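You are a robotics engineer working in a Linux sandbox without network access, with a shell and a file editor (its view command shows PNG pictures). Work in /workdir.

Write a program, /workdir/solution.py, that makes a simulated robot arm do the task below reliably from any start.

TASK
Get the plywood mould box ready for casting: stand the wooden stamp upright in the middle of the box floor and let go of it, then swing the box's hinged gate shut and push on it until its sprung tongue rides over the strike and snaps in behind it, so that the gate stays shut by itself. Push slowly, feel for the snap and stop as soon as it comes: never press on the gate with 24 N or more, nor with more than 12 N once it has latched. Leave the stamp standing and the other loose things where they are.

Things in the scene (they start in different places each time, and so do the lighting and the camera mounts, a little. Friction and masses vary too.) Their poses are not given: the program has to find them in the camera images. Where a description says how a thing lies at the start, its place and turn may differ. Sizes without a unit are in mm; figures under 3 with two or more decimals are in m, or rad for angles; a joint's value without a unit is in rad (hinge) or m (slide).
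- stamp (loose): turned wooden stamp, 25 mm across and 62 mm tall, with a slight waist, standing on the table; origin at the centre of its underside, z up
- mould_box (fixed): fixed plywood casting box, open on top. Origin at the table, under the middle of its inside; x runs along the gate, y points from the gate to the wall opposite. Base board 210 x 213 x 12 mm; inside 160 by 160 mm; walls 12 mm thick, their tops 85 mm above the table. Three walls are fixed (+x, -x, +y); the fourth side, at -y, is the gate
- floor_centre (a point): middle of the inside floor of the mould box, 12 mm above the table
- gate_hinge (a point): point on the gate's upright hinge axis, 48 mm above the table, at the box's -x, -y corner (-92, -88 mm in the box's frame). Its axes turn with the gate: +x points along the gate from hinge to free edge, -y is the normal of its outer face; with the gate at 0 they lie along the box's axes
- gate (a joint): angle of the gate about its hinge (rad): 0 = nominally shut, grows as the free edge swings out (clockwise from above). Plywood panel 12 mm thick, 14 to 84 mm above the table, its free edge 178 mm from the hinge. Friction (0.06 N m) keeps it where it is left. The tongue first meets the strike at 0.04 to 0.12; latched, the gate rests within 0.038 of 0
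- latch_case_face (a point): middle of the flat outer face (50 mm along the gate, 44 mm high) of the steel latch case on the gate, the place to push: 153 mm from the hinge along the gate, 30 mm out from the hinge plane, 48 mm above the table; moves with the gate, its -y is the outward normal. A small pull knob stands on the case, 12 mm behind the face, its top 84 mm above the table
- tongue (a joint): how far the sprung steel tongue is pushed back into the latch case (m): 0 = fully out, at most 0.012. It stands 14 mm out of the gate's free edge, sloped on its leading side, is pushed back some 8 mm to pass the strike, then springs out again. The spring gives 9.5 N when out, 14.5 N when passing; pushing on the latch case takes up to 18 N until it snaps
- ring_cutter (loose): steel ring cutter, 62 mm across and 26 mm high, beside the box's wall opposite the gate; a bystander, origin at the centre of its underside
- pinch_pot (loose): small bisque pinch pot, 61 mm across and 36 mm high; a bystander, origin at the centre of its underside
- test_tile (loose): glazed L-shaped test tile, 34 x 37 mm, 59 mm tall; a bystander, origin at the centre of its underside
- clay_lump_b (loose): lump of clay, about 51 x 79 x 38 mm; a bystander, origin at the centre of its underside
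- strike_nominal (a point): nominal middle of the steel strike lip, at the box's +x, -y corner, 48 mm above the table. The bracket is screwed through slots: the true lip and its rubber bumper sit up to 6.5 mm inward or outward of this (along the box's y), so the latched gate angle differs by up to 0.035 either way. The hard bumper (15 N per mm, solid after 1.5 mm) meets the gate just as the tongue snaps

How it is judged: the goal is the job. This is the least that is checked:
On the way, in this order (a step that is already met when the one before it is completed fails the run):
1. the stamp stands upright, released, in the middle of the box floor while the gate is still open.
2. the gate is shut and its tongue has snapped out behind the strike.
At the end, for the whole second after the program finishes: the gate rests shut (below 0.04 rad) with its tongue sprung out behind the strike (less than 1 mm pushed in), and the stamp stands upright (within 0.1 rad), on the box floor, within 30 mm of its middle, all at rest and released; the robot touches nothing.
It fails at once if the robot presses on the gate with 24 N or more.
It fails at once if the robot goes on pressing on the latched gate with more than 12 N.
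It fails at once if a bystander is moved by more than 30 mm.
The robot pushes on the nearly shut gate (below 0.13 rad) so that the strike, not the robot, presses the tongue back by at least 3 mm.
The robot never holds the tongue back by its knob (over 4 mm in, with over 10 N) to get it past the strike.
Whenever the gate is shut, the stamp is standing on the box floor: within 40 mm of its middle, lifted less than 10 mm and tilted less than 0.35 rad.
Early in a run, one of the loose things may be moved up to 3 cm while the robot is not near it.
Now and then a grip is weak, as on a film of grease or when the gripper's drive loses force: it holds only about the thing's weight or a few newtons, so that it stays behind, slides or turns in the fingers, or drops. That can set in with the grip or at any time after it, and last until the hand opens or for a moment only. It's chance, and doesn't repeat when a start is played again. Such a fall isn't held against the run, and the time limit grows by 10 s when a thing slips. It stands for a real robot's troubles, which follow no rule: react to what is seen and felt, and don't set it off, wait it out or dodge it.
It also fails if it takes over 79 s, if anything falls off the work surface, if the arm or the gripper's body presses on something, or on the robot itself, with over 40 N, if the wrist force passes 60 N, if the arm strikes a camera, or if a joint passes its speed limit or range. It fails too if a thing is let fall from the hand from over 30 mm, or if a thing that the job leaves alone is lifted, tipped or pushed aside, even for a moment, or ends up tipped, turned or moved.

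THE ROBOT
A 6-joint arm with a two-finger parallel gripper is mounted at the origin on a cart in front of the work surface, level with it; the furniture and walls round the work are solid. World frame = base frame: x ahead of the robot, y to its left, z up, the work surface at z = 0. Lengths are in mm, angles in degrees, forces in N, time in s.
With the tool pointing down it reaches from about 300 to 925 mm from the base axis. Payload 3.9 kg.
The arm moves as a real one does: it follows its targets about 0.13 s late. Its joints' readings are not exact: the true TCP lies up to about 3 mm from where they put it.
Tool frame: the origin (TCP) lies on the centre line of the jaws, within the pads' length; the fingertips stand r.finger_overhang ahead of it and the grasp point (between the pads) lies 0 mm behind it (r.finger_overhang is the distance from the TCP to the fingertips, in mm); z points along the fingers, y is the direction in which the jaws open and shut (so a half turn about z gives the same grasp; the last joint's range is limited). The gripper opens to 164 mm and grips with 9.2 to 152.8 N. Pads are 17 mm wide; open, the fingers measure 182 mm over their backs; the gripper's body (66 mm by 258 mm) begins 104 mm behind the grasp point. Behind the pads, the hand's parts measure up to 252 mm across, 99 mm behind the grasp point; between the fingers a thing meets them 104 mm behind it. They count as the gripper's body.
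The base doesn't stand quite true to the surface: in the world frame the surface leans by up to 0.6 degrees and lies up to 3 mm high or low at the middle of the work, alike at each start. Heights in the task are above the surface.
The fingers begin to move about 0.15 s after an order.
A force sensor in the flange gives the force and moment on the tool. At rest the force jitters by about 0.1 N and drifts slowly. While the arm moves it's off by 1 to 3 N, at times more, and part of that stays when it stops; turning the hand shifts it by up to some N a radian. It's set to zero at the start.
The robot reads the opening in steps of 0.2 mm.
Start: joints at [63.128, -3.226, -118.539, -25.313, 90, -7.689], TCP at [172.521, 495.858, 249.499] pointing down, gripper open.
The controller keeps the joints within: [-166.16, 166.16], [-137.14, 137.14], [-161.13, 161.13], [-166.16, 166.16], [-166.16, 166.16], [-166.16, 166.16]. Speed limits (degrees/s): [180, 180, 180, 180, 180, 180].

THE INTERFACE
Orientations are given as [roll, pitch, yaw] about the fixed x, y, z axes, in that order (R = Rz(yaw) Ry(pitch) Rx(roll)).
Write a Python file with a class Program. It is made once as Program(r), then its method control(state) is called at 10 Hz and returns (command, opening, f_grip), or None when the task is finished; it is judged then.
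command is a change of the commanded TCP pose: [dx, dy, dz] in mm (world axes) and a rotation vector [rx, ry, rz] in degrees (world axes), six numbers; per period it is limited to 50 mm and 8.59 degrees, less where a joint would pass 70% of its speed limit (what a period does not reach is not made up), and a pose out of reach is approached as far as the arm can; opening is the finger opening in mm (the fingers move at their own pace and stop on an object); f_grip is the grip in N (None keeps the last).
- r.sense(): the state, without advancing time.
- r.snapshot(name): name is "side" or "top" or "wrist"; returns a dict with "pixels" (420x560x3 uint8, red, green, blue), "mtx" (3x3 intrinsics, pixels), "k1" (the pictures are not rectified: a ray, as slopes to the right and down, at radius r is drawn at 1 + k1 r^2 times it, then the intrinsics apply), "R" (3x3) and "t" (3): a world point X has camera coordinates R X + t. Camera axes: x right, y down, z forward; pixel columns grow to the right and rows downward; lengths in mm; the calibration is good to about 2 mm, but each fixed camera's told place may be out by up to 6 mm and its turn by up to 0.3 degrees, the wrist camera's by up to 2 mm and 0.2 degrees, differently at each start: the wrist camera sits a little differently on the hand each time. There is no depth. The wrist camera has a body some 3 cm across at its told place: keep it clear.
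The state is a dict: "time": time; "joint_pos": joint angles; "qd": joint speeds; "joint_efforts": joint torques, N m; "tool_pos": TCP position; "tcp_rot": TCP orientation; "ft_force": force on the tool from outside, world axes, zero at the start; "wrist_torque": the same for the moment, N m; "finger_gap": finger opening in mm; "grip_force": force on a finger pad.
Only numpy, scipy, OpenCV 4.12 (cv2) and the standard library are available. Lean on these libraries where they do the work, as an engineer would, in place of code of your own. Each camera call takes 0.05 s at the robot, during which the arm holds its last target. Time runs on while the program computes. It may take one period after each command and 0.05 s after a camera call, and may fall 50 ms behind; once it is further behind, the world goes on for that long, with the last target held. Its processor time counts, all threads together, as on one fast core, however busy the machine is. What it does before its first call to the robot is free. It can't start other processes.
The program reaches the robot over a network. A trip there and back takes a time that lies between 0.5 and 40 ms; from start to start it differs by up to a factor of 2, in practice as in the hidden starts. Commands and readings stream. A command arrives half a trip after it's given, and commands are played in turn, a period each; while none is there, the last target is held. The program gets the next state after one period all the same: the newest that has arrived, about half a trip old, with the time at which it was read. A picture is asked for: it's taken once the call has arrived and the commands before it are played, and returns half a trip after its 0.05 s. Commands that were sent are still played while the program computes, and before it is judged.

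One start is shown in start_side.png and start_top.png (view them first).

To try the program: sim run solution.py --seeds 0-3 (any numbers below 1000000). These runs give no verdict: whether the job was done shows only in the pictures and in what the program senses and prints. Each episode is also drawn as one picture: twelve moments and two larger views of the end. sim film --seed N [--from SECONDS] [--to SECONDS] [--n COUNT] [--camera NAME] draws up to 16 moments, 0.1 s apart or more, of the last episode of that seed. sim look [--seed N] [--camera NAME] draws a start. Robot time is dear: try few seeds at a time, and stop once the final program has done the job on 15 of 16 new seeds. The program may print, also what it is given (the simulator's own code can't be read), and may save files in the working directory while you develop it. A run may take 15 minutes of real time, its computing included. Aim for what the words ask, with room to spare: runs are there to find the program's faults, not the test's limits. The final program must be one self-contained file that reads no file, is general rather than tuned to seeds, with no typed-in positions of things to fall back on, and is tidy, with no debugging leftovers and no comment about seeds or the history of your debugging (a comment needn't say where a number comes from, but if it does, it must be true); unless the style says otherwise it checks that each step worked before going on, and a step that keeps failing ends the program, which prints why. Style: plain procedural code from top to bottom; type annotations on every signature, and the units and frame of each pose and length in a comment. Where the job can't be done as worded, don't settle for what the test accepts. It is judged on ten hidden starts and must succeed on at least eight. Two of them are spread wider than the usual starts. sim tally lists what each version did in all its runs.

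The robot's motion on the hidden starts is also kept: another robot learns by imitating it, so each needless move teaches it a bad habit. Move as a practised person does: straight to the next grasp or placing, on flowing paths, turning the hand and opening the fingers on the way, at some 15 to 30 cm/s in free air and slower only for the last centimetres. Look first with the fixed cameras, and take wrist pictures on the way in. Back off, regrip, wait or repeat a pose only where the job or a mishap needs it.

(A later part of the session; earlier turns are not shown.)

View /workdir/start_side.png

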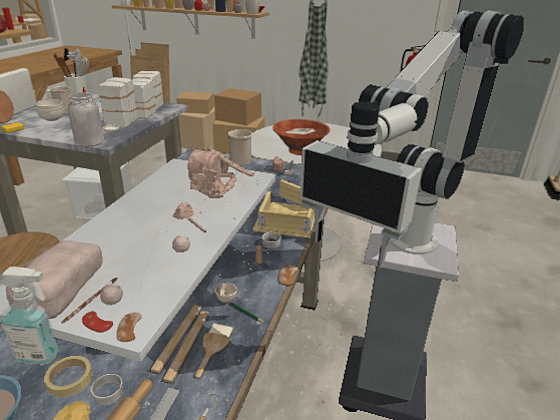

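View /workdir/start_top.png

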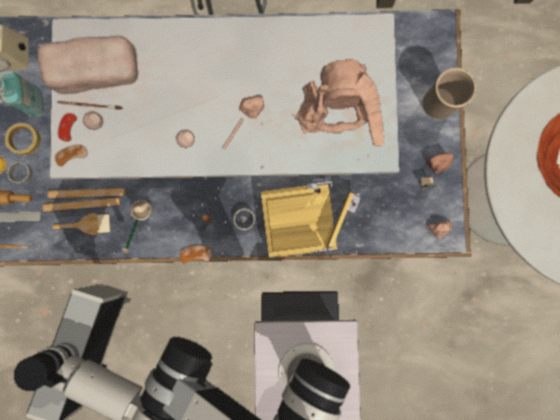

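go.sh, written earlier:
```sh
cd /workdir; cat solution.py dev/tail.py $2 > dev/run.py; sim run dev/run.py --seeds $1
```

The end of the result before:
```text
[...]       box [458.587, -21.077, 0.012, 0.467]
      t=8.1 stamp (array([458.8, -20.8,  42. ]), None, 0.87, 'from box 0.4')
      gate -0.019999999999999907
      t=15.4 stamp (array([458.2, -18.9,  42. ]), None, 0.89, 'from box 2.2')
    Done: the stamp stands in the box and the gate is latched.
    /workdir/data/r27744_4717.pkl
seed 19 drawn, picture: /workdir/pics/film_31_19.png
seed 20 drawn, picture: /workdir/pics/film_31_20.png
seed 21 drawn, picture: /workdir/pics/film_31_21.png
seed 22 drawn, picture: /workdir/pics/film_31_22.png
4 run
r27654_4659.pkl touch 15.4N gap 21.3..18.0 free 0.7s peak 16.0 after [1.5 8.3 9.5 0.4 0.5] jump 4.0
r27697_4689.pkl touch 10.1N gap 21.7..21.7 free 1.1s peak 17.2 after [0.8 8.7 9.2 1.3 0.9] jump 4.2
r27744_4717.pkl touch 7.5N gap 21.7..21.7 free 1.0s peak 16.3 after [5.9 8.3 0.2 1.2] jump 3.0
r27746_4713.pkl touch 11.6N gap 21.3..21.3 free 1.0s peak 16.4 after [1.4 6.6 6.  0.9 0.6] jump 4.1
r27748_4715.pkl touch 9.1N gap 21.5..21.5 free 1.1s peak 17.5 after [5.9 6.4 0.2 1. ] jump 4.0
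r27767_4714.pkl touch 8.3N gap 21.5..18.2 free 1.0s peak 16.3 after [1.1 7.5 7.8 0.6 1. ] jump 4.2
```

```bash
cd /workdir; python3 dev/plot.py data/r27767_4714.pkl 1.7 4.6; PYTHONPATH=dev python3 - <<'E'
from ed import *
rep("arm.pos[2] < grasp()[2] + 80)","arm.pos[2] < grasp()[2] + 65)")
between("    if seen and scene.stamp.heading is None and apart(grasp(), expected)","    yield from move(arm, descent()[1:]",'''    if not seen or apart(grasp(), expected) > 8:
        # The stamp has been moved: line up again before the fingers pass its head.
        yield from stop_sinking(arm, 0.0)
        yield from move(arm, fast(at_height(grasp(), arm.pos[2]) - 10 * level(yaw)), rot)
        seen = look_for_stamp(arm, scene, 60)
    if not seen or scene.stamp.heading is not None:
        return False
''')
rep('''        advance = from_gate(box, angle - turn, PUSH_POINT) - from_gate(box, angle, PUSH_POINT)    # mm, world
''','''        here, there = (from_gate(box, a, PUSH_POINT) for a in (angle, angle - turn))    # mm, world
''')
rep("arm.pos + advance + give","arm.pos + there - here + give")
save()
E
sim run solution.py --seeds 1000-1007
```

```text
 1.73 move/pick_up           [506.1 335.7 168.8] [-24.3  10.8  10.8] v249 [-2.1 -1.1  0.1] 52.1 0
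 1.82 move/pick_up           [517.9 330.8 160.7] [-18.4   7.6  11. ] v210 [-1.8 -0.2  0.3] 52.1 0
 1.98 move/pick_up           [527.5 327.7 150.8] [-11.4   3.4  10.4] v132 [-3.1 -0.9  1.7] 52.1 0
 2.08 move/pick_up           [531.4 328.7 138.9] [-7.   0.5 15. ] v112 [-1.2 -1.4  1.6] 52.1 0
 2.18 move/pick_up           [529.7 334.1 123.2] [ 0.2 -4.4 19.9] v122 [-2.3 -0.7  1.9] 52.1 0
 2.28 move/pick_up           [527.  339.7 101.1] [ 4.5 -6.5 27.5] v149 [-1.8 -2.   2.4] 52.1 0
 2.45 move/pick_up           [526.3 338.2  96.8] [1.8 0.2 7.5] v151 [-2.8 -0.3 -0.9] 52.1 0
 2.55 move/pick_up           [525.9 329.8  97. ] [1.4 8.2 2.8] v 46 [-3.2  0.7 -0.3] 52.1 0
 2.65 move/pick_up           [525.7 319.6 100.2] [ 0.4 12.6 -2.3] v 62 [-2.2 -0.  -1.4] 52.1 0
 2.75 move/pick_up           [525.7 313.9 102.4] [ 0.2  9.7 -2.7] v 87 [-2.4 -1.2  0.6] 52.1 0
 2.85 move/pick_up           [525.7 312.4 103. ] [ 0.7  4.9 -0.6] v 70 [-2.6 -1.4  0.9] 52.1 0
 3.01 move/pick_up           [525.6 313.1  97.9] [0.5 0.3 5.2] v 25 [-3.1 -1.7  0.8] 52.1 0
 3.11 move/pick_up           [525.5 314.6  85.8] [ 1.  -1.1 13.9] v 34 [-2.2 -0.9  2.5] 52.1 0
 3.21 move/pick_up           [525.3 316.1  69. ] [ 1.1 -1.8 20.5] v102 [-2.8 -1.2  2. ] 52.1 0
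 3.31 move/pick_up           [525.3 316.7  56. ] [ 0.9 -1.3 18.9] v147 [-2.6 -1.   0.7] 52.1 0
 3.41 move/pick_up           [525.3 316.9  47.4] [ 0.4 -0.8 13.8] v137 [-2.3 -1.3  0.3] 52.1 0
 3.51 pick_up/place_stamp    [525.2 317.   43. ] [ 0.2 -0.5  8.3] v 99 [-3.2 -1.1 -0.7] 52.1 0
 3.61 hold/close_on_stamp    [525.2 317.   43. ] [ 0.2 -0.2  2.7] v 56 [-2.6 -1.7 -0.3] 49.5 0
 3.71 hold/close_on_stamp    [525.2 317.   43. ] [0.3 0.1 1.1] v 17 [-2.5 -1.4  0.4] 37.1 0
 3.81 hold/close_on_stamp    [525.2 317.   43. ] [0.4 0.3 0.9] v  3 [-2.9 -1.6  1.1] 22.8 0
 3.91 hold/close_on_stamp    [525.2 317.   43. ] [0.4 0.4 0.8] v  1 [-2.9 -1.8  1.5] 21.3 10
 4.01 move/put_in_box        [525.2 316.9  46.6] [ 0.3  0.5 -2.8] v  1 [-2.8 -1.4  0.3] 21.5 4
 4.11 move/put_in_box        [525.2 316.5  57. ] [ -0.7   0.4 -11.2] v 23 [-2.6 -1.1 -1.5] 21.5 2
 4.21 move/put_in_box        [524.8 314.4  74.4] [ -0.9   2.2 -20.1] v 85 [-2.1 -1.2 -2. ] 20.8 2
 4.31 move/put_in_box        [523.6 308.1  97.9] [  0.1   7.1 -28.2] v156 [-2.8 -0.1 -1.9] 19.1 0
 4.41 move/put_in_box        [521.2 295.9 120.4] [  1.7  14.1 -29.6] v216 [-1.8  0.4 -0.3] 18.2 0
 4.51 move/find_again        [520.3 291.  135.4] [  1.4  10.2 -22.7] v236 [-1.9 -1.5  1.9] 18.0 0
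seed 1000: ran (15.93 s)
  peaks (forces smoothed over 0.04 s; joint_speed as a share of its limit): {'wrist_N': 14.75, 'joint_speed': 0.24}
  printed:
    Done: the stamp stands in the box and the gate is latched.
seed 1001: ran (16.12 s, 0.05 s of it while the program computed)
  peaks (forces smoothed over 0.04 s; joint_speed as a share of its limit): {'wrist_N': 14.52, 'joint_speed': 0.24}
  printed:
    Done: the stamp stands in the box and the gate is latched.
seed 1002: ran (16.97 s)
  peaks (forces smoothed over 0.04 s; joint_speed as a share of its limit): {'wrist_N': 17.2, 'joint_speed': 0.23}
  printed:
    Done: the stamp stands in the box and the gate is latched.
seed 1003: ran (18.02 s)
  peaks (forces smoothed over 0.04 s; joint_speed as a share of its limit): {'wrist_N': 15.86, 'joint_speed': 0.26}
  printed:
    Done: the stamp stands in the box and the gate is latched.
seed 1004: ran (16.21 s, 0.06 s of it while the program computed)
  peaks (forces smoothed over 0.04 s; joint_speed as a share of its limit): {'wrist_N': 15.18, 'joint_speed': 0.23}
  printed:
    Done: the stamp stands in the box and the gate is latched.
seed 1005: ran (16.12 s, 0.07 s of it while the program computed)
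  peaks (forces smoothed over 0.04 s; joint_speed as a share of its limit): {'wrist_N': 16.09, 'joint_speed': 0.3}
  printed:
    Done: the stamp stands in the box and the gate is latched.
seed 1006: ran (16.56 s)
  peaks (forces smoothed over 0.04 s; joint_speed as a share of its limit): {'wrist_N': 15.46, 'joint_speed': 0.24}
  printed:
    Done: the stamp stands in the box and the gate is latched.
seed 1007: ran (16.99 s, 0.05 s of it while the program computed)
  peaks (forces smoothed over 0.04 s; joint_speed as a share of its limit): {'wrist_N': 15.83, 'joint_speed': 0.25}
  printed:
    Done: the stamp stands in the box and the gate is latched.
seed 1000 drawn, picture: /workdir/pics/film_39_1000.png
seed 1001 drawn, picture: /workdir/pics/film_39_1001.png
seed 1002 drawn, picture: /workdir/pics/film_39_1002.png
seed 1003 drawn, picture: /workdir/pics/film_39_1003.png
seed 1004 drawn, picture: /workdir/pics/film_39_1004.png
seed 1005 drawn, picture: /workdir/pics/film_39_1005.png
seed 1006 drawn, picture: /workdir/pics/film_39_1006.png
seed 1007 drawn, picture: /workdir/pics/film_39_1007.png
8 run
```

```bash
cd /workdir; sim run solution.py --seeds 1008-1015; python3 -c "
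import cv2,glob,numpy as np
T=[]
for s in range(1000,1016):
    im=cv2.imread(sorted(glob.glob('pics/film_*_%d.png'%s))[-1]);w=im[675:950,20:400].copy();t=im[800:980,650:1100]
    t=cv2.resize(t,(380,152));x=np.vstack([w,t]);cv2.putText(x,str(s),(300,20),0,.6,(0,0,255),2);T.append(cv2.resize(x,None,fx=1.2,fy=1.2))
cv2.imwrite('dev/o.png',np.vstack([np.hstack(T[i:i+4]) for i in range(0,16,4)]))"
```

View /workdir/dev/o.png

```text
seed 1008: ran (16.66 s)
  peaks (forces smoothed over 0.04 s; joint_speed as a share of its limit): {'wrist_N': 17.63, 'joint_speed': 0.29}
  printed:
    Done: the stamp stands in the box and the gate is latched.
seed 1009: ran (17.16 s)
  peaks (forces smoothed over 0.04 s; joint_speed as a share of its limit): {'wrist_N': 16.96, 'joint_speed': 0.25}
  printed:
    Done: the stamp stands in the box and the gate is latched.
seed 1010: ran (16.73 s, 0.08 s of it while the program computed)
  peaks (forces smoothed over 0.04 s; joint_speed as a share of its limit): {'wrist_N': 15.97, 'joint_speed': 0.28}
  printed:
    Done: the stamp stands in the box and the gate is latched.
seed 1011: ran (17.11 s, 0.05 s of it while the program computed)
  peaks (forces smoothed over 0.04 s; joint_speed as a share of its limit): {'wrist_N': 16.49, 'joint_speed': 0.25}
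  printed:
    Stopped: the gate is latched, but the stamp is not seen standing in its place.
seed 1012: ran (19.17 s, 0.05 s of it while the program computed)
  peaks (forces smoothed over 0.04 s; joint_speed as a share of its limit): {'wrist_N': 16.42, 'joint_speed': 0.29}
  printed:
    The stamp slipped out of the fingers; looking for it again.
    Done: the stamp stands in the box and the gate is latched.
seed 1013: ran (16.01 s, 0.05 s of it while the program computed)
  peaks (forces smoothed over 0.04 s; joint_speed as a share of its limit): {'wrist_N': 16.29, 'joint_speed': 0.25}
  printed:
    Done: the stamp stands in the box and the gate is latched.
seed 1014: ran (15.97 s)
  peaks (forces smoothed over 0.04 s; joint_speed as a share of its limit): {'wrist_N': 15.86, 'joint_speed': 0.32}
  printed:
    Done: the stamp stands in the box and the gate is latched.
seed 1015: ran (16.46 s)
  peaks (forces smoothed over 0.04 s; joint_speed as a share of its limit): {'wrist_N': 16.36, 'joint_speed': 0.3}
  printed:
    Done: the stamp stands in the box and the gate is latched.
seed 1008 drawn, picture: /workdir/pics/film_47_1008.png
seed 1009 drawn, picture: /workdir/pics/film_47_1009.png
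seed 1010 drawn, picture: /workdir/pics/film_47_1010.png
seed 1011 drawn, picture: /workdir/pics/film_47_1011.png
seed 1012 drawn, picture: /workdir/pics/film_47_1012.png
seed 1013 drawn, picture: /workdir/pics/film_47_1013.png
seed 1014 drawn, picture: /workdir/pics/film_47_1014.png
seed 1015 drawn, picture: /workdir/pics/film_47_1015.png
8 run
```

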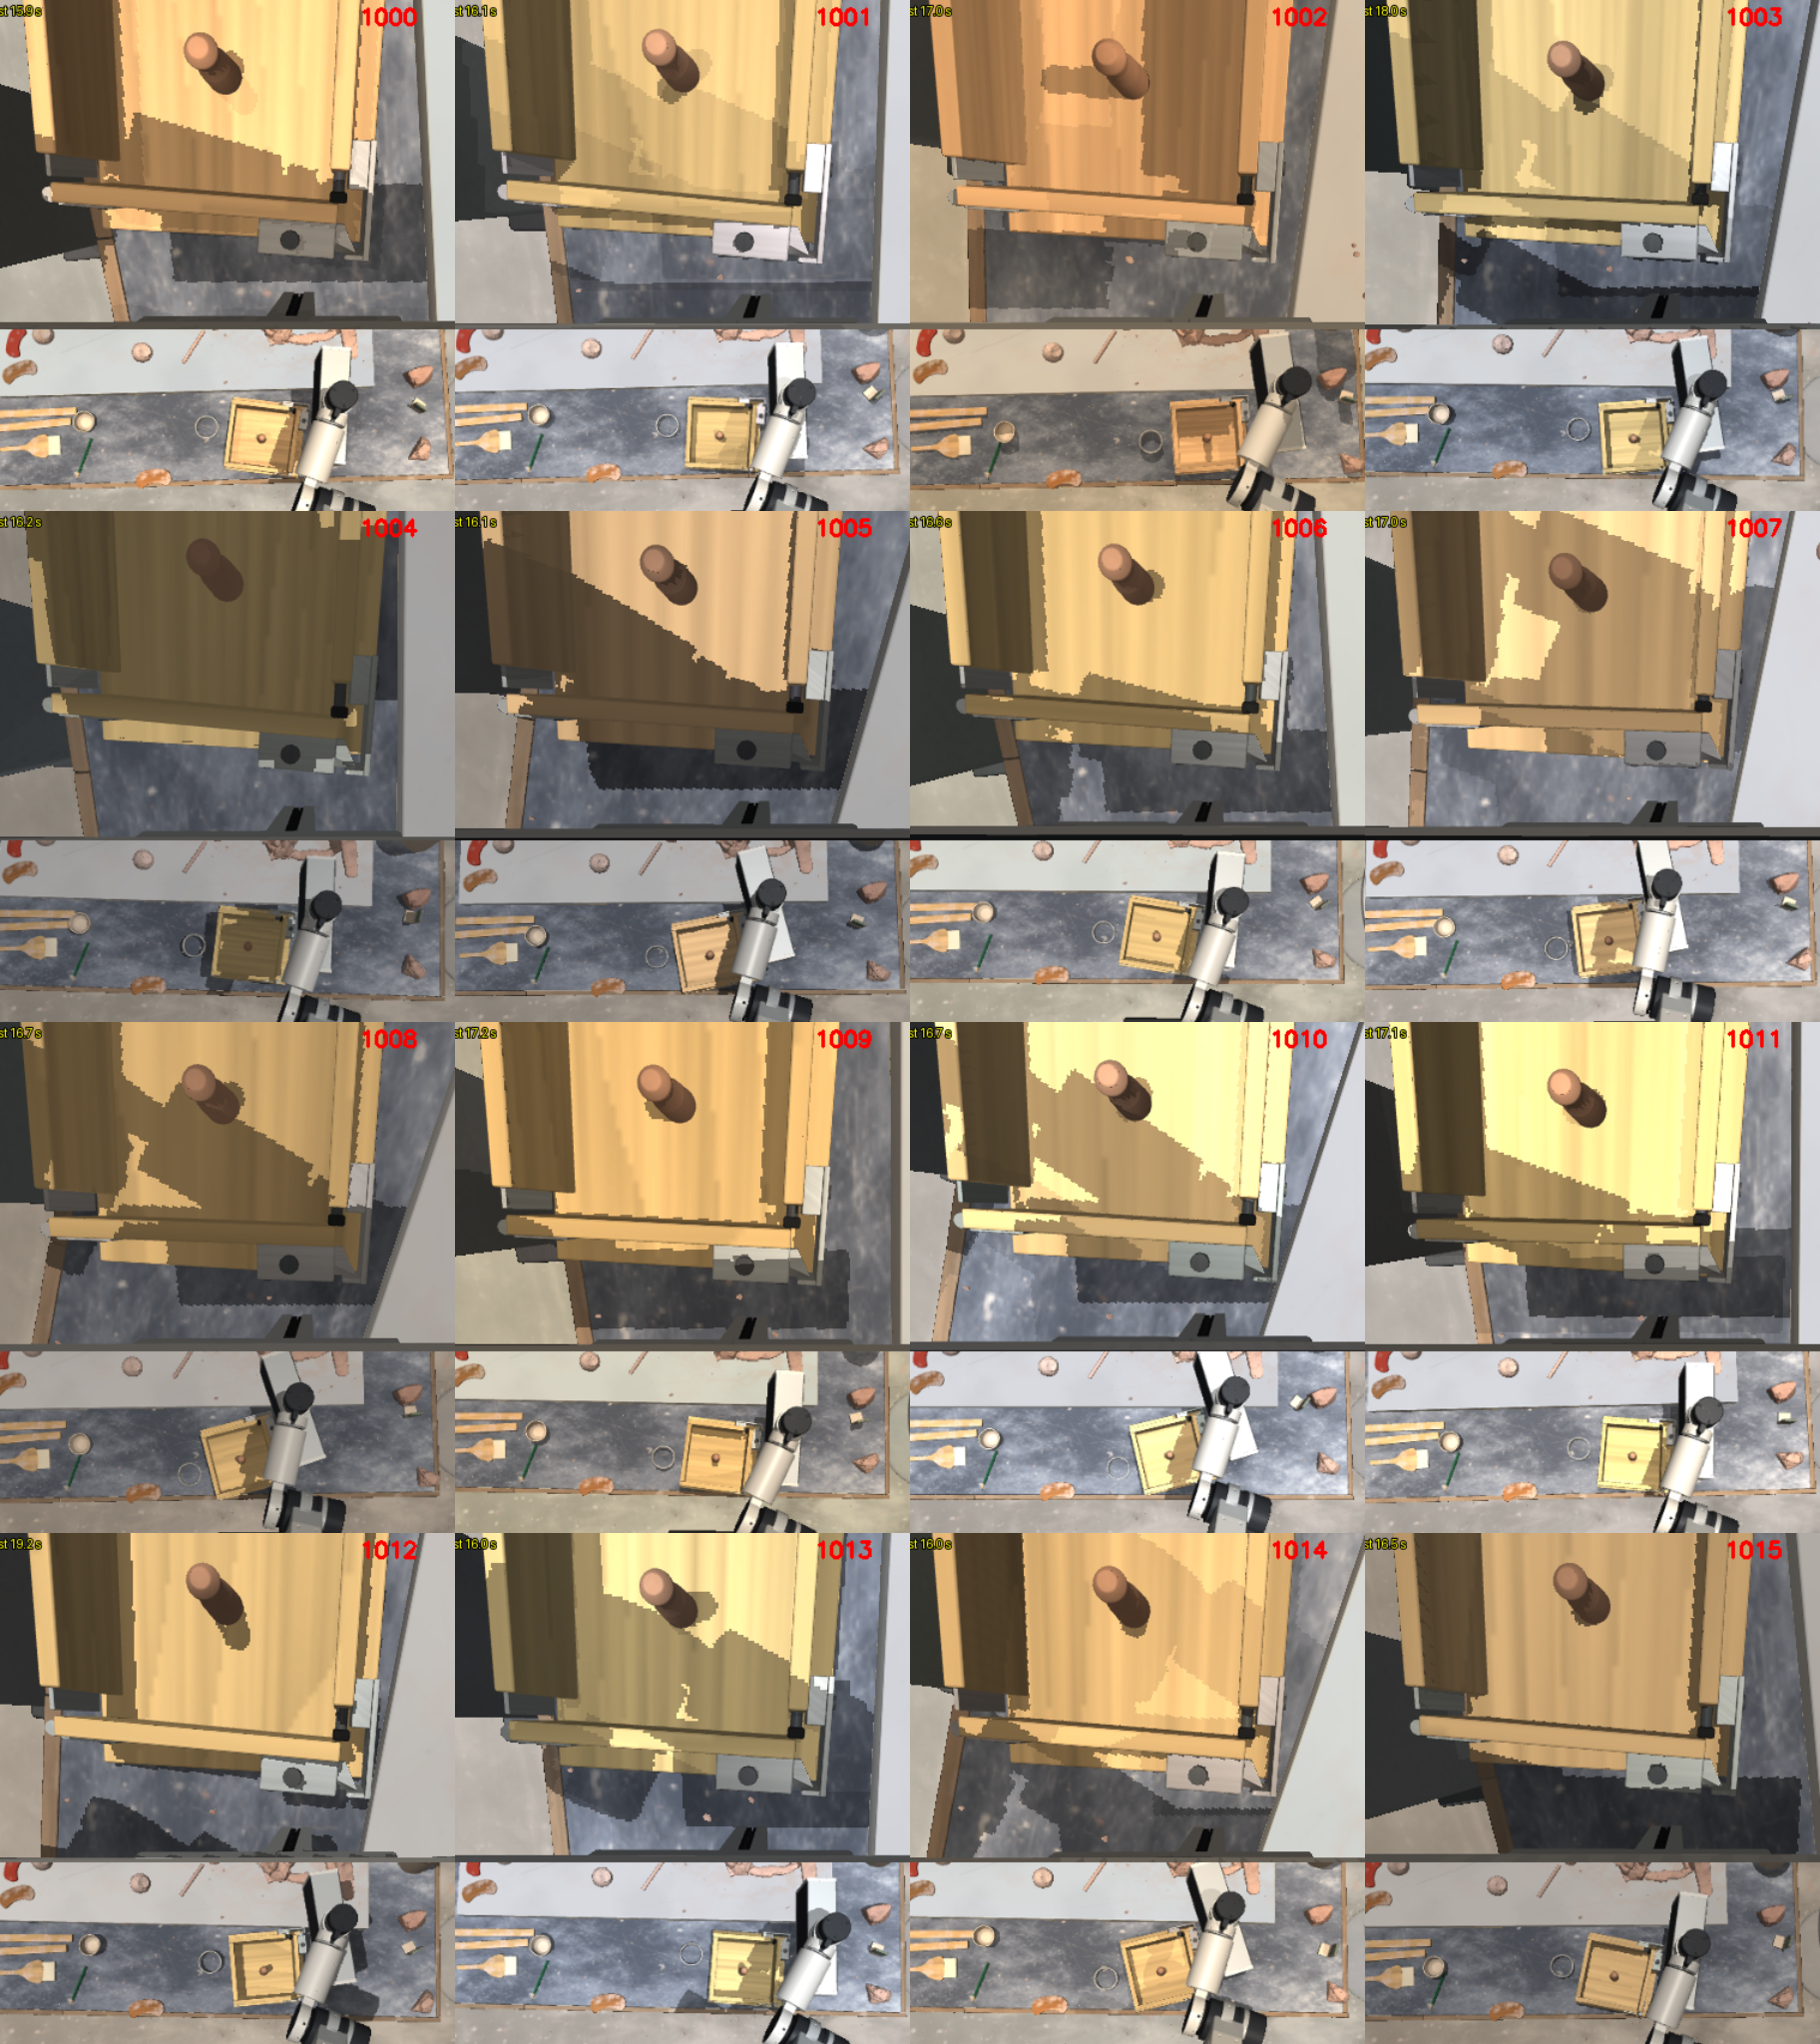

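```bash
cd /workdir; mv data/r* old/; bash dev/go.sh 1011; python3 dev/summ.py data/r*; python3 dev/pv.py data/r*
python3 - <<'E'
import sys,glob;sys.path[:0]=['dev','.']
from off import *
log,pics=pickle.load(open(glob.glob('data/r*')[0],'rb'))
for t,c,sc in pics[-2:]:
    g,h,b,m,hd=pickle.loads(sc);p=S.to_picture(c,g,250)
    for lr,mh in ((0.11, 0), (0.08, 8), (0.05, 16), (0.13, -5)):
        k=S.stamp_mask(p,lr,h+mh)
        for o in S.contours(k):
            for q in S.stamp_guesses(p,b,o):
                if S.apart(q.middle,m)<60:
                    f=S.fit_stamp(p,o,q);print(t,lr,f,'%.2f'%S.match(p,k,S.stamp_solids(f)))
E
```

View /workdir/dev/o.png

```text
seed 1011: ran (17.06 s)
  peaks (forces smoothed over 0.04 s; joint_speed as a share of its limit): {'wrist_N': 16.55, 'joint_speed': 0.25}
  printed:
      box [466.092, 8.778, -0.113, 0.523]
      survey stamp [409.2 452.2  30. ] split 53
      t=1.3 stamp (array([384., 475.,  30.]), None, 0.95, 'from box 473.4')
      t=1.9 stamp (array([384. , 474.5,  30. ]), None, 0.94, 'from box 472.9')
      box [460.481, 8.844, -0.109, 0.523]
      t=7.9 stamp (array([459.9,   7.8,  42. ]), None, 0.48, 'from box 1.1')
      gate -0.03199999999999992
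      t=15.7 stamp None
    Stopped: the gate is latched, but the stamp is not seen standing in its place.
    /workdir/data/r28105_5112.pkl
seed 1011 drawn, picture: /workdir/pics/film_48_1011.png
1 run
r28105_5112.pkl touch 12.9N gap 21.3..21.3 free 1.1s peak 17.0 after [5.4 6.  0.4 1. ] jump 3.9
7.9167 0.11 Stamp(middle=array([460.95,  10.09,  42.  ]), heading=None) 0.46
7.9167 0.11 Stamp(middle=array([435.51,  -8.92,  23.2 ]), heading=np.float64(0.4763656293764291)) 0.21
7.9167 0.11 Stamp(middle=array([474.49,  16.45,  23.2 ]), heading=np.float64(3.8197806243847063)) 0.21
7.9167 0.08 Stamp(middle=array([459.94,   7.84,  42.  ]), heading=None) 0.90
7.9167 0.08 Stamp(middle=array([458.38,   4.62,  23.2 ]), heading=np.float64(0.9313919715683437)) 0.40
7.9167 0.08 Stamp(middle=array([458.72,   5.01,  23.2 ]), heading=np.float64(4.164260167256313)) 0.40
7.9167 0.05 Stamp(middle=array([460.01,   7.37,  42.  ]), heading=None) 0.86
7.9167 0.05 Stamp(middle=array([460.28,   6.54,  23.2 ]), heading=np.float64(0.957866743216231)) 0.46
7.9167 0.05 Stamp(middle=array([457.86,   3.96,  23.2 ]), heading=np.float64(4.087909603349069)) 0.46
15.6833 0.11 Stamp(middle=array([442.25,  27.44,  42.  ]), heading=None) 0.31
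15.6833 0.11 Stamp(middle=array([430.45,   7.14,  23.2 ]), heading=np.float64(0.789472210075362)) 0.23
15.6833 0.11 Stamp(middle=array([462.69,  40.72,  23.2 ]), heading=np.float64(3.966299052560438)) 0.33
15.6833 0.08 Stamp(middle=array([444.29,  26.24,  42.  ]), heading=None) 0.39
15.6833 0.08 Stamp(middle=array([461.78,  40.18,  23.2 ]), heading=np.float64(4.006048380296253)) 0.36
15.6833 0.08 Stamp(middle=array([443.69,  24.21,  23.2 ]), heading=np.float64(5.996866704471228)) 0.27
15.6833 0.05 Stamp(middle=array([445.11,  25.52,  42.  ]), heading=None) 0.40
15.6833 0.05 Stamp(middle=array([450.32,  21.31,  23.2 ]), heading=np.float64(2.6063425362239654)) 0.36
15.6833 0.05 Stamp(middle=array([444.62,  24.8 ,  23.2 ]), heading=np.float64(5.749332165599444)) 0.32
```

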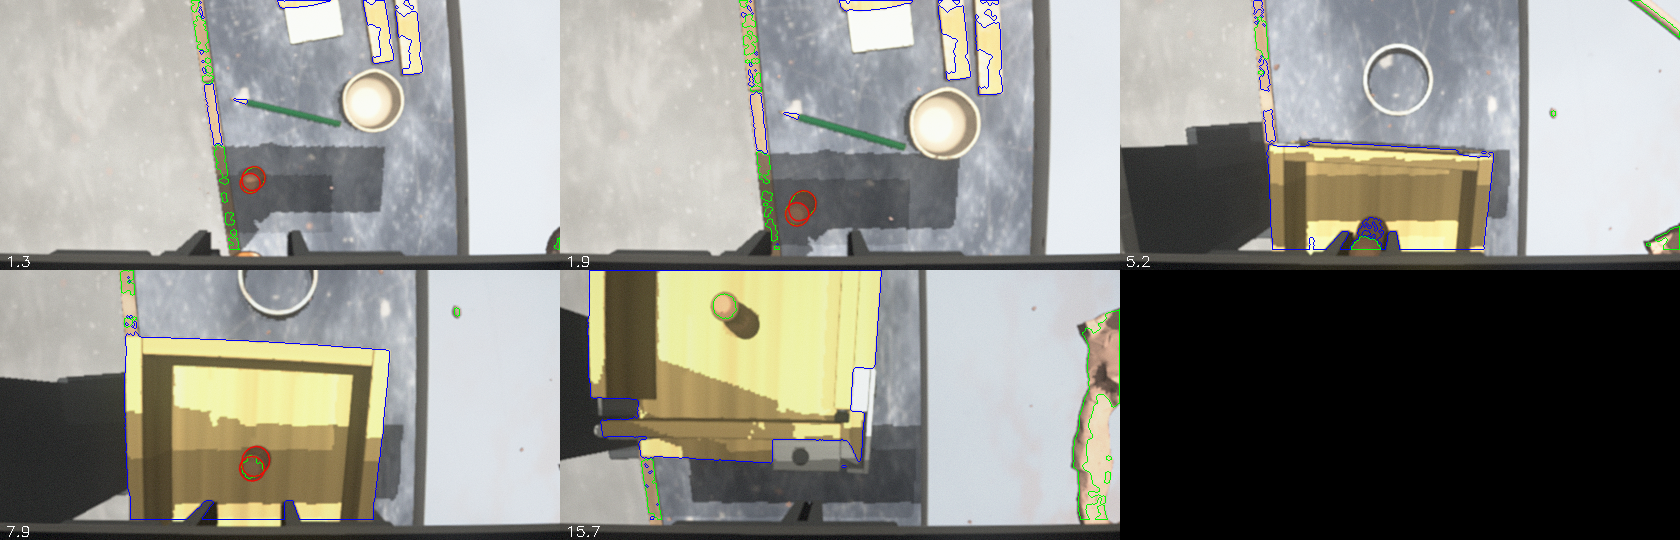

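```bash
cd /workdir; cat > dev/gl.py <<'E'
import sys,glob;sys.path[:0]=['dev','.']
from off import *
items=[]
for f in sorted(glob.glob('data/r*')+glob.glob('old/r*')):
    log,pics=pickle.load(open(f,'rb'))
    if log[-1][0][1:2]==['shut_gate'] or log[-1][0][0]=='shut_gate':
        items+=[(f,*x) for x in pics[-2:]]
def score(c,g,h,b,m,k,sig,tiers):
    px=c['pixels'].astype('f4')/255
    if k:
        lin=px**2.2;small=cv2.resize(lin,None,fx=.25,fy=.25,interpolation=cv2.INTER_AREA)
        veil=cv2.resize(cv2.GaussianBlur(small,(0,0),sig/4),(560,420))
        px=np.maximum(lin-k*veil,.3*lin)**(1/2.2)
    p=S.to_picture(dict(c,pixels=(px*255).astype('u1')),g,250);best=0
    for lr,mh in tiers:
        k_=S.stamp_mask(p,lr,h+mh)
        for o in S.contours(k_):
            for q in S.stamp_guesses(p,b,o)[:1]:
                if S.apart(q.middle,b)<40: best=max(best,S.match(p,k_,S.stamp_solids(S.fit_stamp(p,o,q))))
    return best
T=((0.11, 0), (0.08, 8), (0.05, 16), (0.13, -5));R=[]
for f,t,c,sc in items:
    g,h,b,m,hd=pickle.loads(sc)
    r=[score(c,g,h,b,m,0,0,T[:1]),score(c,g,h,b,m,0,0,T),score(c,g,h,b,m,0,0,((0.02,26),)),score(c,g,h,b,m,0,0,((0.0,32),))]+[score(c,g,h,b,m,k,20,tt) for k in(.05,.1) for tt in (T[:1],T)]
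    R.append(r)
    if min(r[:2]+r[4:])<.85: print(f,'%.1f'%t,np.array(r))
print(len(R),np.min(R,0),np.mean(R,0))
f,t,c,sc=items[1];g,h,b,m,hd=pickle.loads(sc);p=S.to_picture(c,g,250)
for u,v in((165,36),(183,50),(190,57),(215,40),(150,70),(120,130)): print(c['pixels'][v,u],'%.2f %.2f %.0f'%(p.red[v,u],p.yellow[v,u],p.hue[v,u]))
E
OMP_NUM_THREADS=1 python3 dev/gl.py
```

```text
data/r28105_5112.pkl 7.9 [0.46 0.9  0.   0.   0.6  0.93 0.85 0.94]
data/r28105_5112.pkl 15.7 [0.31 0.4  0.9  0.   0.37 0.91 0.39 0.95]
old/r26702_4135.pkl 39.1 [0.45 0.94 0.   0.   0.47 0.88 0.7  0.95]
36 [0.31 0.4  0.   0.   0.37 0.88 0.39 0.92] [0.89 0.93 0.12 0.   0.9  0.95 0.91 0.95]
[237 201 146] 0.15 0.30 63
[99 87 53] 0.12 0.40 73
[107  94  65] 0.12 0.36 71
[237 231 150] 0.02 0.40 86
[238 242 168] -0.01 0.35 92
[170 145  95] 0.16 0.41 68
```

```bash
cd /workdir; PYTHONPATH=dev python3 - <<'E'
from ed import *
between("def take_picture","def project",'''def without_glare(pixels: Array) -> Array:
    """The pixels less the veil of light that bright areas spread over their surroundings."""
    light = cv2.LUT(pixels, np.linspace(0, 1, 256, dtype=np.float32) ** GAMMA)
    small = cv2.resize(light, None, fx=0.25, fy=0.25, interpolation=cv2.INTER_AREA)
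    veil = cv2.resize(cv2.GaussianBlur(small, (0, 0), 5), pixels.shape[1::-1])
    return cv2.convertScaleAbs(cv2.pow(np.maximum(light - GLARE * veil, 0.3 * light), 1 / GAMMA), alpha=255)


def take_picture(arm: Arm, scene: Scene, camera: str) -> Picture:
    """A new picture from one camera."""
    shot = arm.robot.snapshot(camera)
    rows = HAND_ROW if camera == "wrist" else len(shot["pixels"])
    return to_picture({**shot, "pixels": without_glare(shot["pixels"][:rows])}, scene.grey)


''')
rep('''def to_picture(shot: dict, grey: Array, rows: int) -> Picture:
    """The top rows (px) of a snapshot, in the colour plane about grey."""
    red, yellow = cv2.split(colour_plane(shot["pixels"][:rows]) - grey)''','''def to_picture(shot: dict, grey: Array) -> Picture:
    """A snapshot in the colour plane about grey."""
    red, yellow = cv2.split(colour_plane(shot["pixels"]) - grey)''')
rep('to_picture(shot, grey, len(shot["pixels"]))','to_picture(shot, grey)')
rep("STAMP_HUE = 36.0","GAMMA = 2.2                 # from pixel values to light\nGLARE = 0.1                 # share of the surrounding light that is taken off each pixel\nSTAMP_HUE = 36.0")
rep("# Glare tints the stamp's shaded side, so","# Glare and shade tint the stamp, so")
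rep('''    return cv2.convertScaleAbs(cv2.pow(np.maximum(light - GLARE * veil, 0.3 * light), 1 / GAMMA), alpha=255)''','''    clean = np.maximum(light - GLARE * veil, 0.3 * light)
    return cv2.convertScaleAbs(cv2.pow(clean, 1 / GAMMA), alpha=255)''')
save()
E
cat > dev/cmp.py <<'E'
import sys,glob;sys.path[:0]=['dev','.']
from off import *
ds=[];db=[];dg=[];T=[];n=0
for f in sorted(glob.glob('data/r*')+glob.glob('old/r*')):
    log,pics=pickle.load(open(f,'rb'))
    for i,(t,c,sc) in enumerate(pics):
        g,h,b,m,hd=pickle.loads(sc);sc=S.Scene(g,h,b,S.Stamp(m,hd),None,None);cam='wrist' if c['k1']<0 else 'top';n+=1
        a=S.to_picture(dict(c,pixels=c['pixels'][:250 if cam=='wrist' else 420]),g);t0=time.time();p=S.take_picture(arm({cam:c}),sc,cam);T.append(time.time()-t0)
        now=[nm for nm,_,_,s in log if abs(s['time']-t)<1e-6][0]
        if 'put_in_box' in now: db.append(np.abs(S.refine_box(a,h,b)-S.refine_box(p,h,b)));continue
        if 'shut_gate' in now:
            x,y=S.shut_gate_angle(a,sc),S.shut_gate_angle(p,sc);dg.append(abs(x-y))
        x,y=S.find_stamp(a,sc,250),S.find_stamp(p,sc,250)
        if x is None or y is None or (x.heading is None)!=(y.heading is None): print(f,t,x,y)
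        else: ds.append([S.apart(x.middle,y.middle),abs(np.sin((x.heading-y.heading)/2))*2 if x.heading else 0])
print(n,'stamp',np.max(ds,0),'box',np.max(db,0),'gate',max(dg),'time',np.mean(T))
E
OMP_NUM_THREADS=1 python3 dev/cmp.py
```

```text
data/r28105_5112.pkl 15.6833 None Stamp(middle=array([460.14,  10.79,  42.  ]), heading=None)
184 stamp [0.71 0.02] box [1.19 0.27 0.   0.  ] gate 0.0040000000000000036 time 0.0067402215107627535
```

```bash
cd /workdir; sim run solution.py --seeds 2000-2015 | grep -v drawn; python3 -c "
import cv2,glob,numpy as np
T=[]
for s in range(2000,2016):
    im=cv2.imread(sorted(glob.glob('pics/film_*_%d.png'%s))[-1]);w=im[675:950,20:400].copy();t=im[800:980,650:1100]
    t=cv2.resize(t,(380,152));x=np.vstack([w,t]);cv2.putText(x,str(s),(300,20),0,.6,(0,0,255),2);T.append(cv2.resize(x,None,fx=1.18,fy=1.18))
cv2.imwrite('dev/o.png',np.vstack([np.hstack(T[i:i+4]) for i in range(0,16,4)]))"; grep -n -i -E "seed|debug|open\(|pickle" solution.py; python3 - <<'E'
import ast
t=ast.parse(open('/workdir/solution.py').read())
print([f.name for f in ast.walk(t) if isinstance(f,ast.FunctionDef) and (f.returns is None or any(a.annotation is None and a.arg!='self' for a in f.args.args))])
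names=[n.id for n in ast.walk(t) if isinstance(n,ast.Name) and isinstance(n.ctx,ast.Load)]
print([f.name for f in t.body if isinstance(f,ast.FunctionDef) and f.name not in names],[a.targets[0].id for a in t.body if isinstance(a,ast.Assign) and a.targets[0].id not in names])
E
sim tally | tail -5
```

View /workdir/dev/o.png

```text
seed 2000: ran (16.04 s)
  peaks (forces smoothed over 0.04 s; joint_speed as a share of its limit): {'wrist_N': 15.67, 'joint_speed': 0.26}
  printed:
    Done: the stamp stands in the box and the gate is latched.
seed 2001: ran (16.46 s)
  peaks (forces smoothed over 0.04 s; joint_speed as a share of its limit): {'wrist_N': 15.05, 'joint_speed': 0.23}
  printed:
    Done: the stamp stands in the box and the gate is latched.
seed 2002: ran (16.25 s)
  peaks (forces smoothed over 0.04 s; joint_speed as a share of its limit): {'wrist_N': 15.44, 'joint_speed': 0.24}
  printed:
    Done: the stamp stands in the box and the gate is latched.
seed 2003: ran (15.84 s)
  peaks (forces smoothed over 0.04 s; joint_speed as a share of its limit): {'wrist_N': 16.26, 'joint_speed': 0.29}
  printed:
    Done: the stamp stands in the box and the gate is latched.
seed 2004: ran (15.65 s)
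  peaks (forces smoothed over 0.04 s; joint_speed as a share of its limit): {'wrist_N': 16.86, 'joint_speed': 0.27}
  printed:
    Done: the stamp stands in the box and the gate is latched.
seed 2005: ran (15.85 s)
  peaks (forces smoothed over 0.04 s; joint_speed as a share of its limit): {'wrist_N': 15.29, 'joint_speed': 0.25}
  printed:
    Done: the stamp stands in the box and the gate is latched.
seed 2006: ran (17.65 s)
  peaks (forces smoothed over 0.04 s; joint_speed as a share of its limit): {'wrist_N': 17.31, 'joint_speed': 0.24}
  printed:
    Done: the stamp stands in the box and the gate is latched.
seed 2007: ran (17.9 s)
  peaks (forces smoothed over 0.04 s; joint_speed as a share of its limit): {'wrist_N': 16.47, 'joint_speed': 0.3}
  printed:
    Done: the stamp stands in the box and the gate is latched.
seed 2008: ran (16.96 s)
  peaks (forces smoothed over 0.04 s; joint_speed as a share of its limit): {'wrist_N': 17.25, 'joint_speed': 0.24}
  printed:
    Done: the stamp stands in the box and the gate is latched.
seed 2009: ran (16.35 s)
  peaks (forces smoothed over 0.04 s; joint_speed as a share of its limit): {'wrist_N': 14.64, 'joint_speed': 0.24}
  printed:
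    Done: the stamp stands in the box and the gate is latched.
seed 2010: ran (16.76 s)
  peaks (forces smoothed over 0.04 s; joint_speed as a share of its limit): {'wrist_N': 16.92, 'joint_speed': 0.3}
  printed:
    Done: the stamp stands in the box and the gate is latched.
seed 2011: ran (16.96 s)
  peaks (forces smoothed over 0.04 s; joint_speed as a share of its limit): {'wrist_N': 15.87, 'joint_speed': 0.23}
  printed:
    Done: the stamp stands in the box and the gate is latched.
seed 2012: ran (16.15 s)
  peaks (forces smoothed over 0.04 s; joint_speed as a share of its limit): {'wrist_N': 14.81, 'joint_speed': 0.24}
  printed:
    Done: the stamp stands in the box and the gate is latched.
seed 2013: ran (16.25 s)
  peaks (forces smoothed over 0.04 s; joint_speed as a share of its limit): {'wrist_N': 15.58, 'joint_speed': 0.29}
  printed:
    Done: the stamp stands in the box and the gate is latched.
seed 2014: ran (16.99 s, 0.06 s of it while the program computed)
  peaks (forces smoothed over 0.04 s; joint_speed as a share of its limit): {'wrist_N': 17.02, 'joint_speed': 0.26}
  printed:
    Done: the stamp stands in the box and the gate is latched.
seed 2015: ran (16.47 s)
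  peaks (forces smoothed over 0.04 s; joint_speed as a share of its limit): {'wrist_N': 16.55, 'joint_speed': 0.29}
  printed:
    Done: the stamp stands in the box and the gate is latched.
16 run
[]
[] []
version 13, dev/run.py: 1 runs, on seeds 17; peak wrist force 16 N, highest fall 41 mm, largest shift of a thing to be left alone 0 mm
version 14, dev/run.py: 5 runs, on seeds 14,19-22; peak wrist force 17 N, highest fall 0 mm, largest shift of a thing to be left alone 0 mm
version 15, solution.py: 16 runs, on seeds 1000-1015; peak wrist force 18 N, highest fall 0 mm, largest shift of a thing to be left alone 0 mm
version 16, dev/run.py: 1 runs, on seeds 1011; peak wrist force 17 N, highest fall 0 mm, largest shift of a thing to be left alone 0 mm
version 17, solution.py as it stands: 16 runs, on seeds 2000-2015; peak wrist force 17 N, highest fall 0 mm, largest shift of a thing to be left alone 0 mm
```

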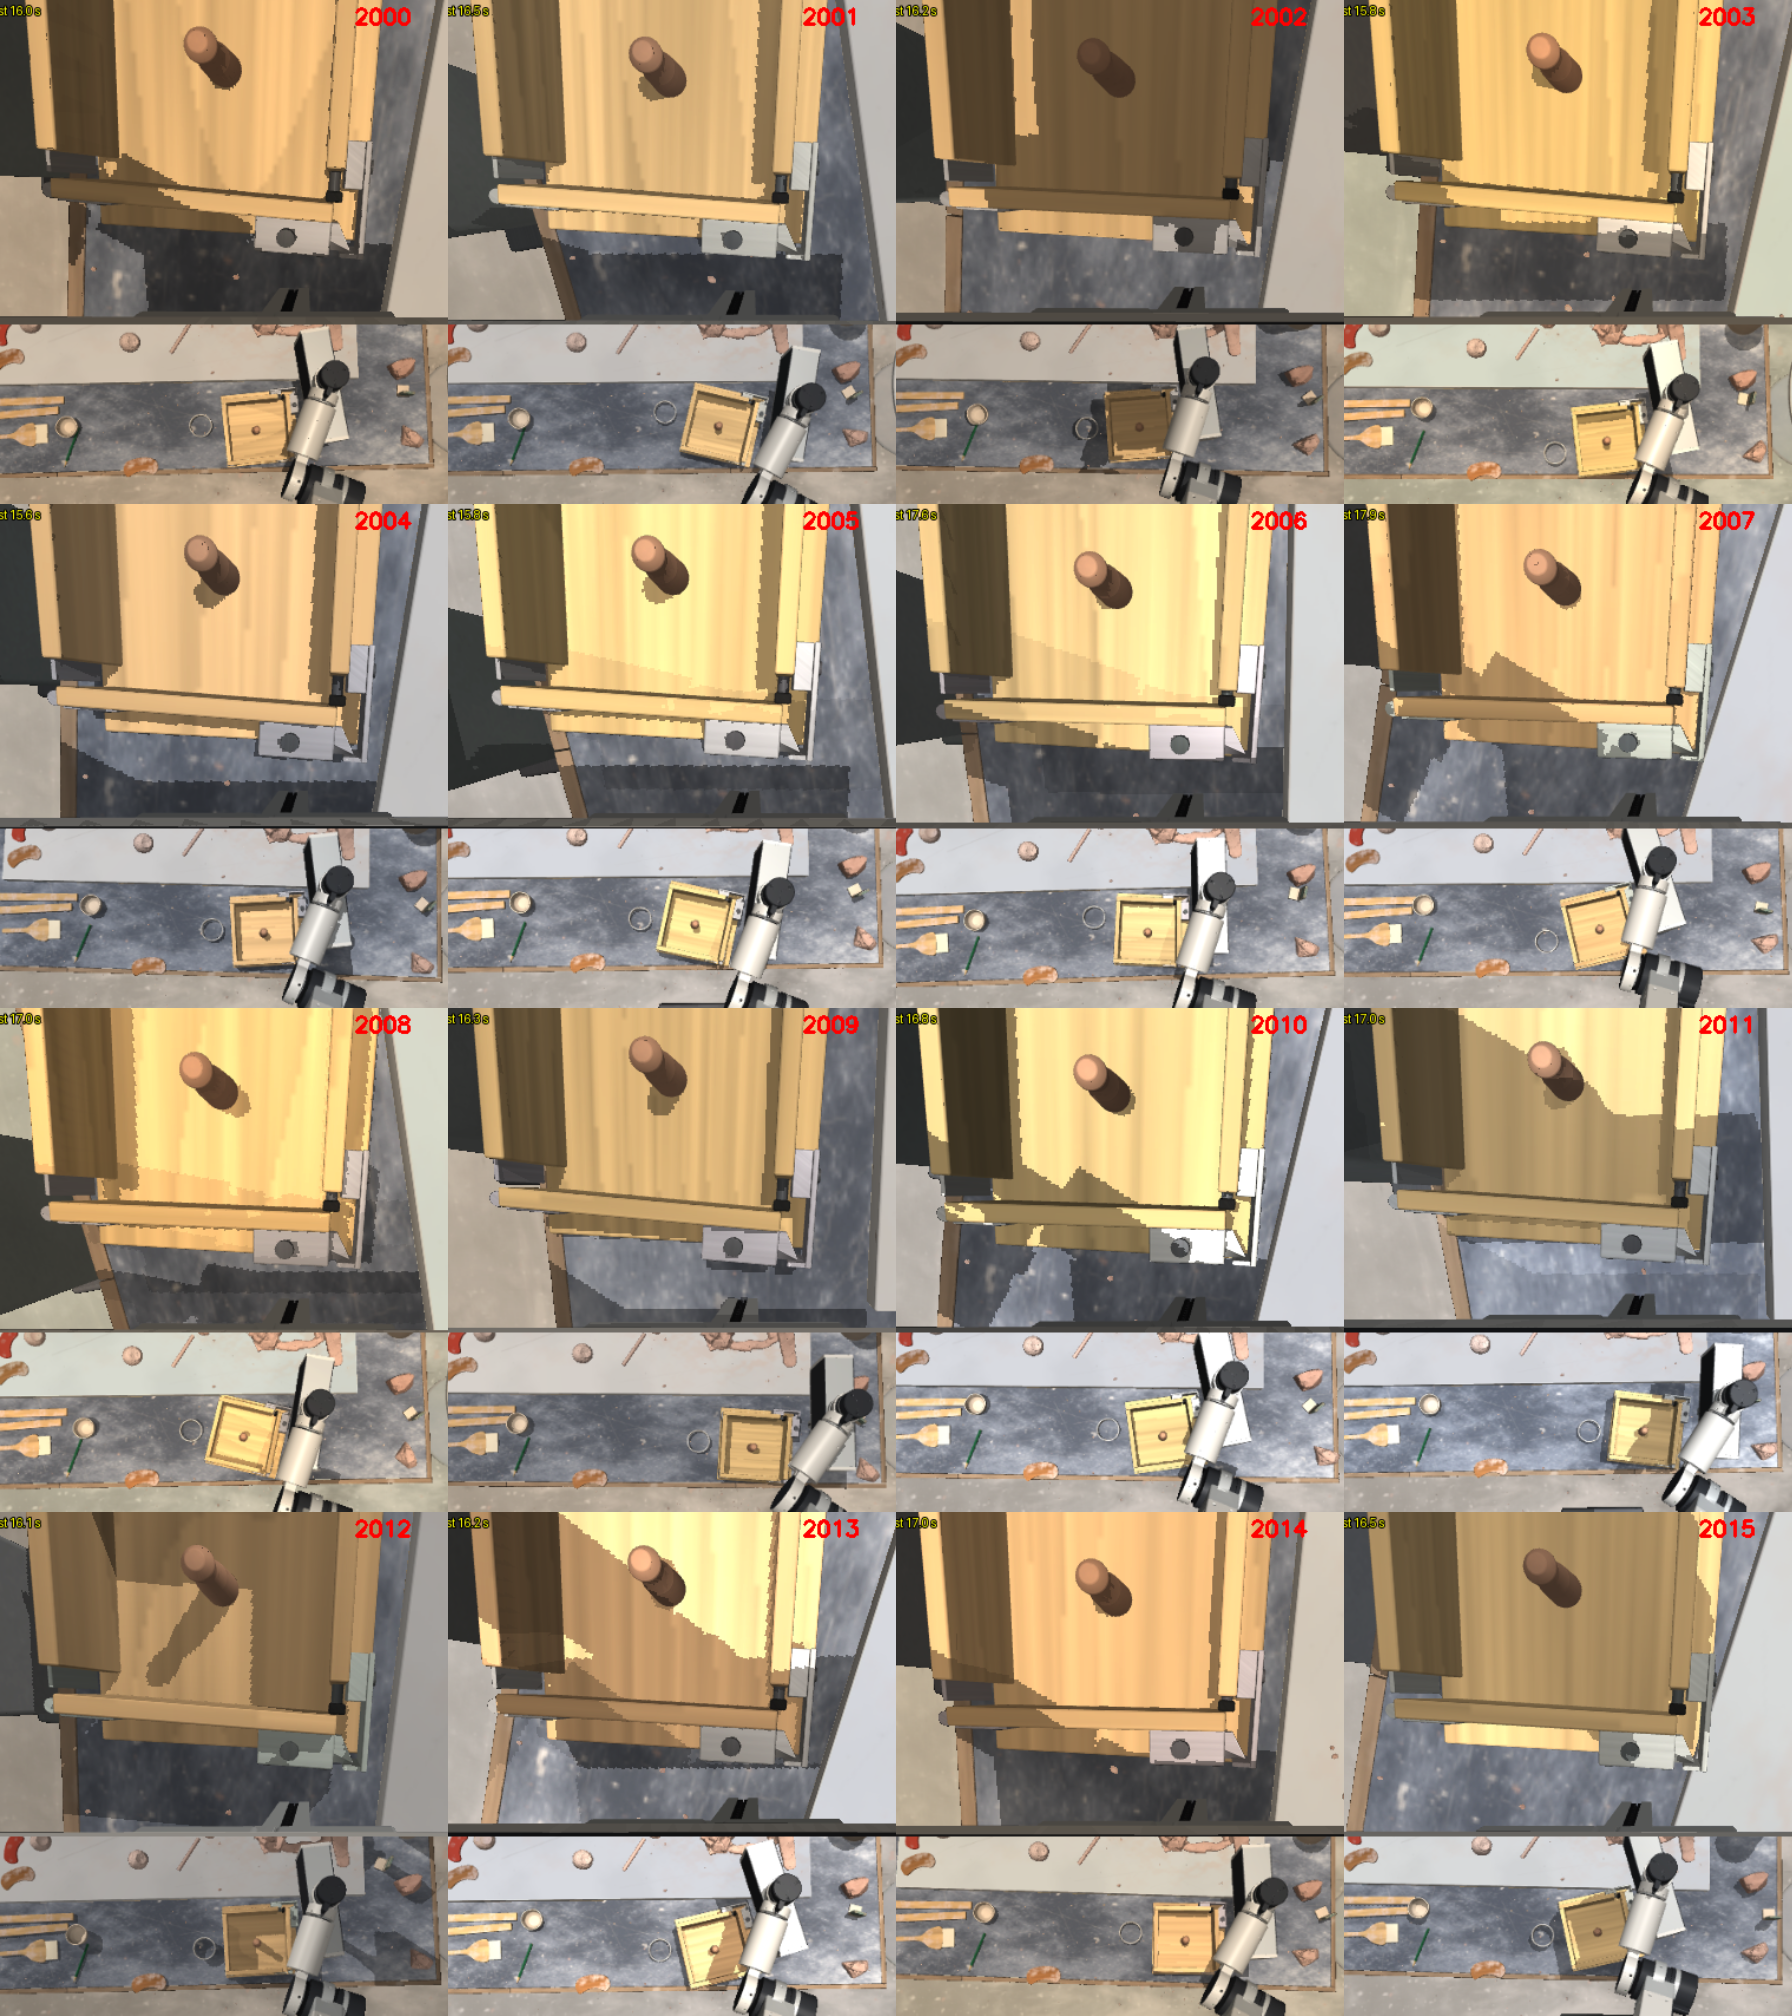

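```bash
cd /workdir; sim tally
```

```text
versions 1-5: 12 runs
version 6, dev/run.py: 2 runs, on seeds 9-10; peak wrist force 29 N, highest fall 50 mm, largest shift of a thing to be left alone 0 mm
version 7, dev/run.py: 2 runs, on seeds 11-12; peak wrist force 32 N, highest fall 42 mm, largest shift of a thing to be left alone 0 mm
version 8, dev/run.py: 1 runs, on seeds 13; peak wrist force 17 N, highest fall 0 mm, largest shift of a thing to be left alone 0 mm
version 9, dev/run.py: 2 runs, on seeds 14-15; peak wrist force 24 N, highest fall 26 mm, largest shift of a thing to be left alone 0 mm
version 10, dev/run.py: 2 runs, on seeds 16-17; peak wrist force 62 N, highest fall 49 mm, largest shift of a thing to be left alone 0 mm
version 11, dev/run.py: 3 runs, on seeds 16-18; peak wrist force 18 N, highest fall 49 mm, largest shift of a thing to be left alone 0 mm
version 12, dev/run.py: 1 runs, on seeds 14; peak wrist force 19 N, highest fall 0 mm, largest shift of a thing to be left alone 0 mm
version 13, dev/run.py: 1 runs, on seeds 17; peak wrist force 16 N, highest fall 41 mm, largest shift of a thing to be left alone 0 mm
version 14, dev/run.py: 5 runs, on seeds 14,19-22; peak wrist force 17 N, highest fall 0 mm, largest shift of a thing to be left alone 0 mm
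version 15, solution.py: 16 runs, on seeds 1000-1015; peak wrist force 18 N, highest fall 0 mm, largest shift of a thing to be left alone 0 mm
version 16, dev/run.py: 1 runs, on seeds 1011; peak wrist force 17 N, highest fall 0 mm, largest shift of a thing to be left alone 0 mm
version 17, solution.py as it stands: 16 runs, on seeds 2000-2015; peak wrist force 17 N, highest fall 0 mm, largest shift of a thing to be left alone 0 mm
```

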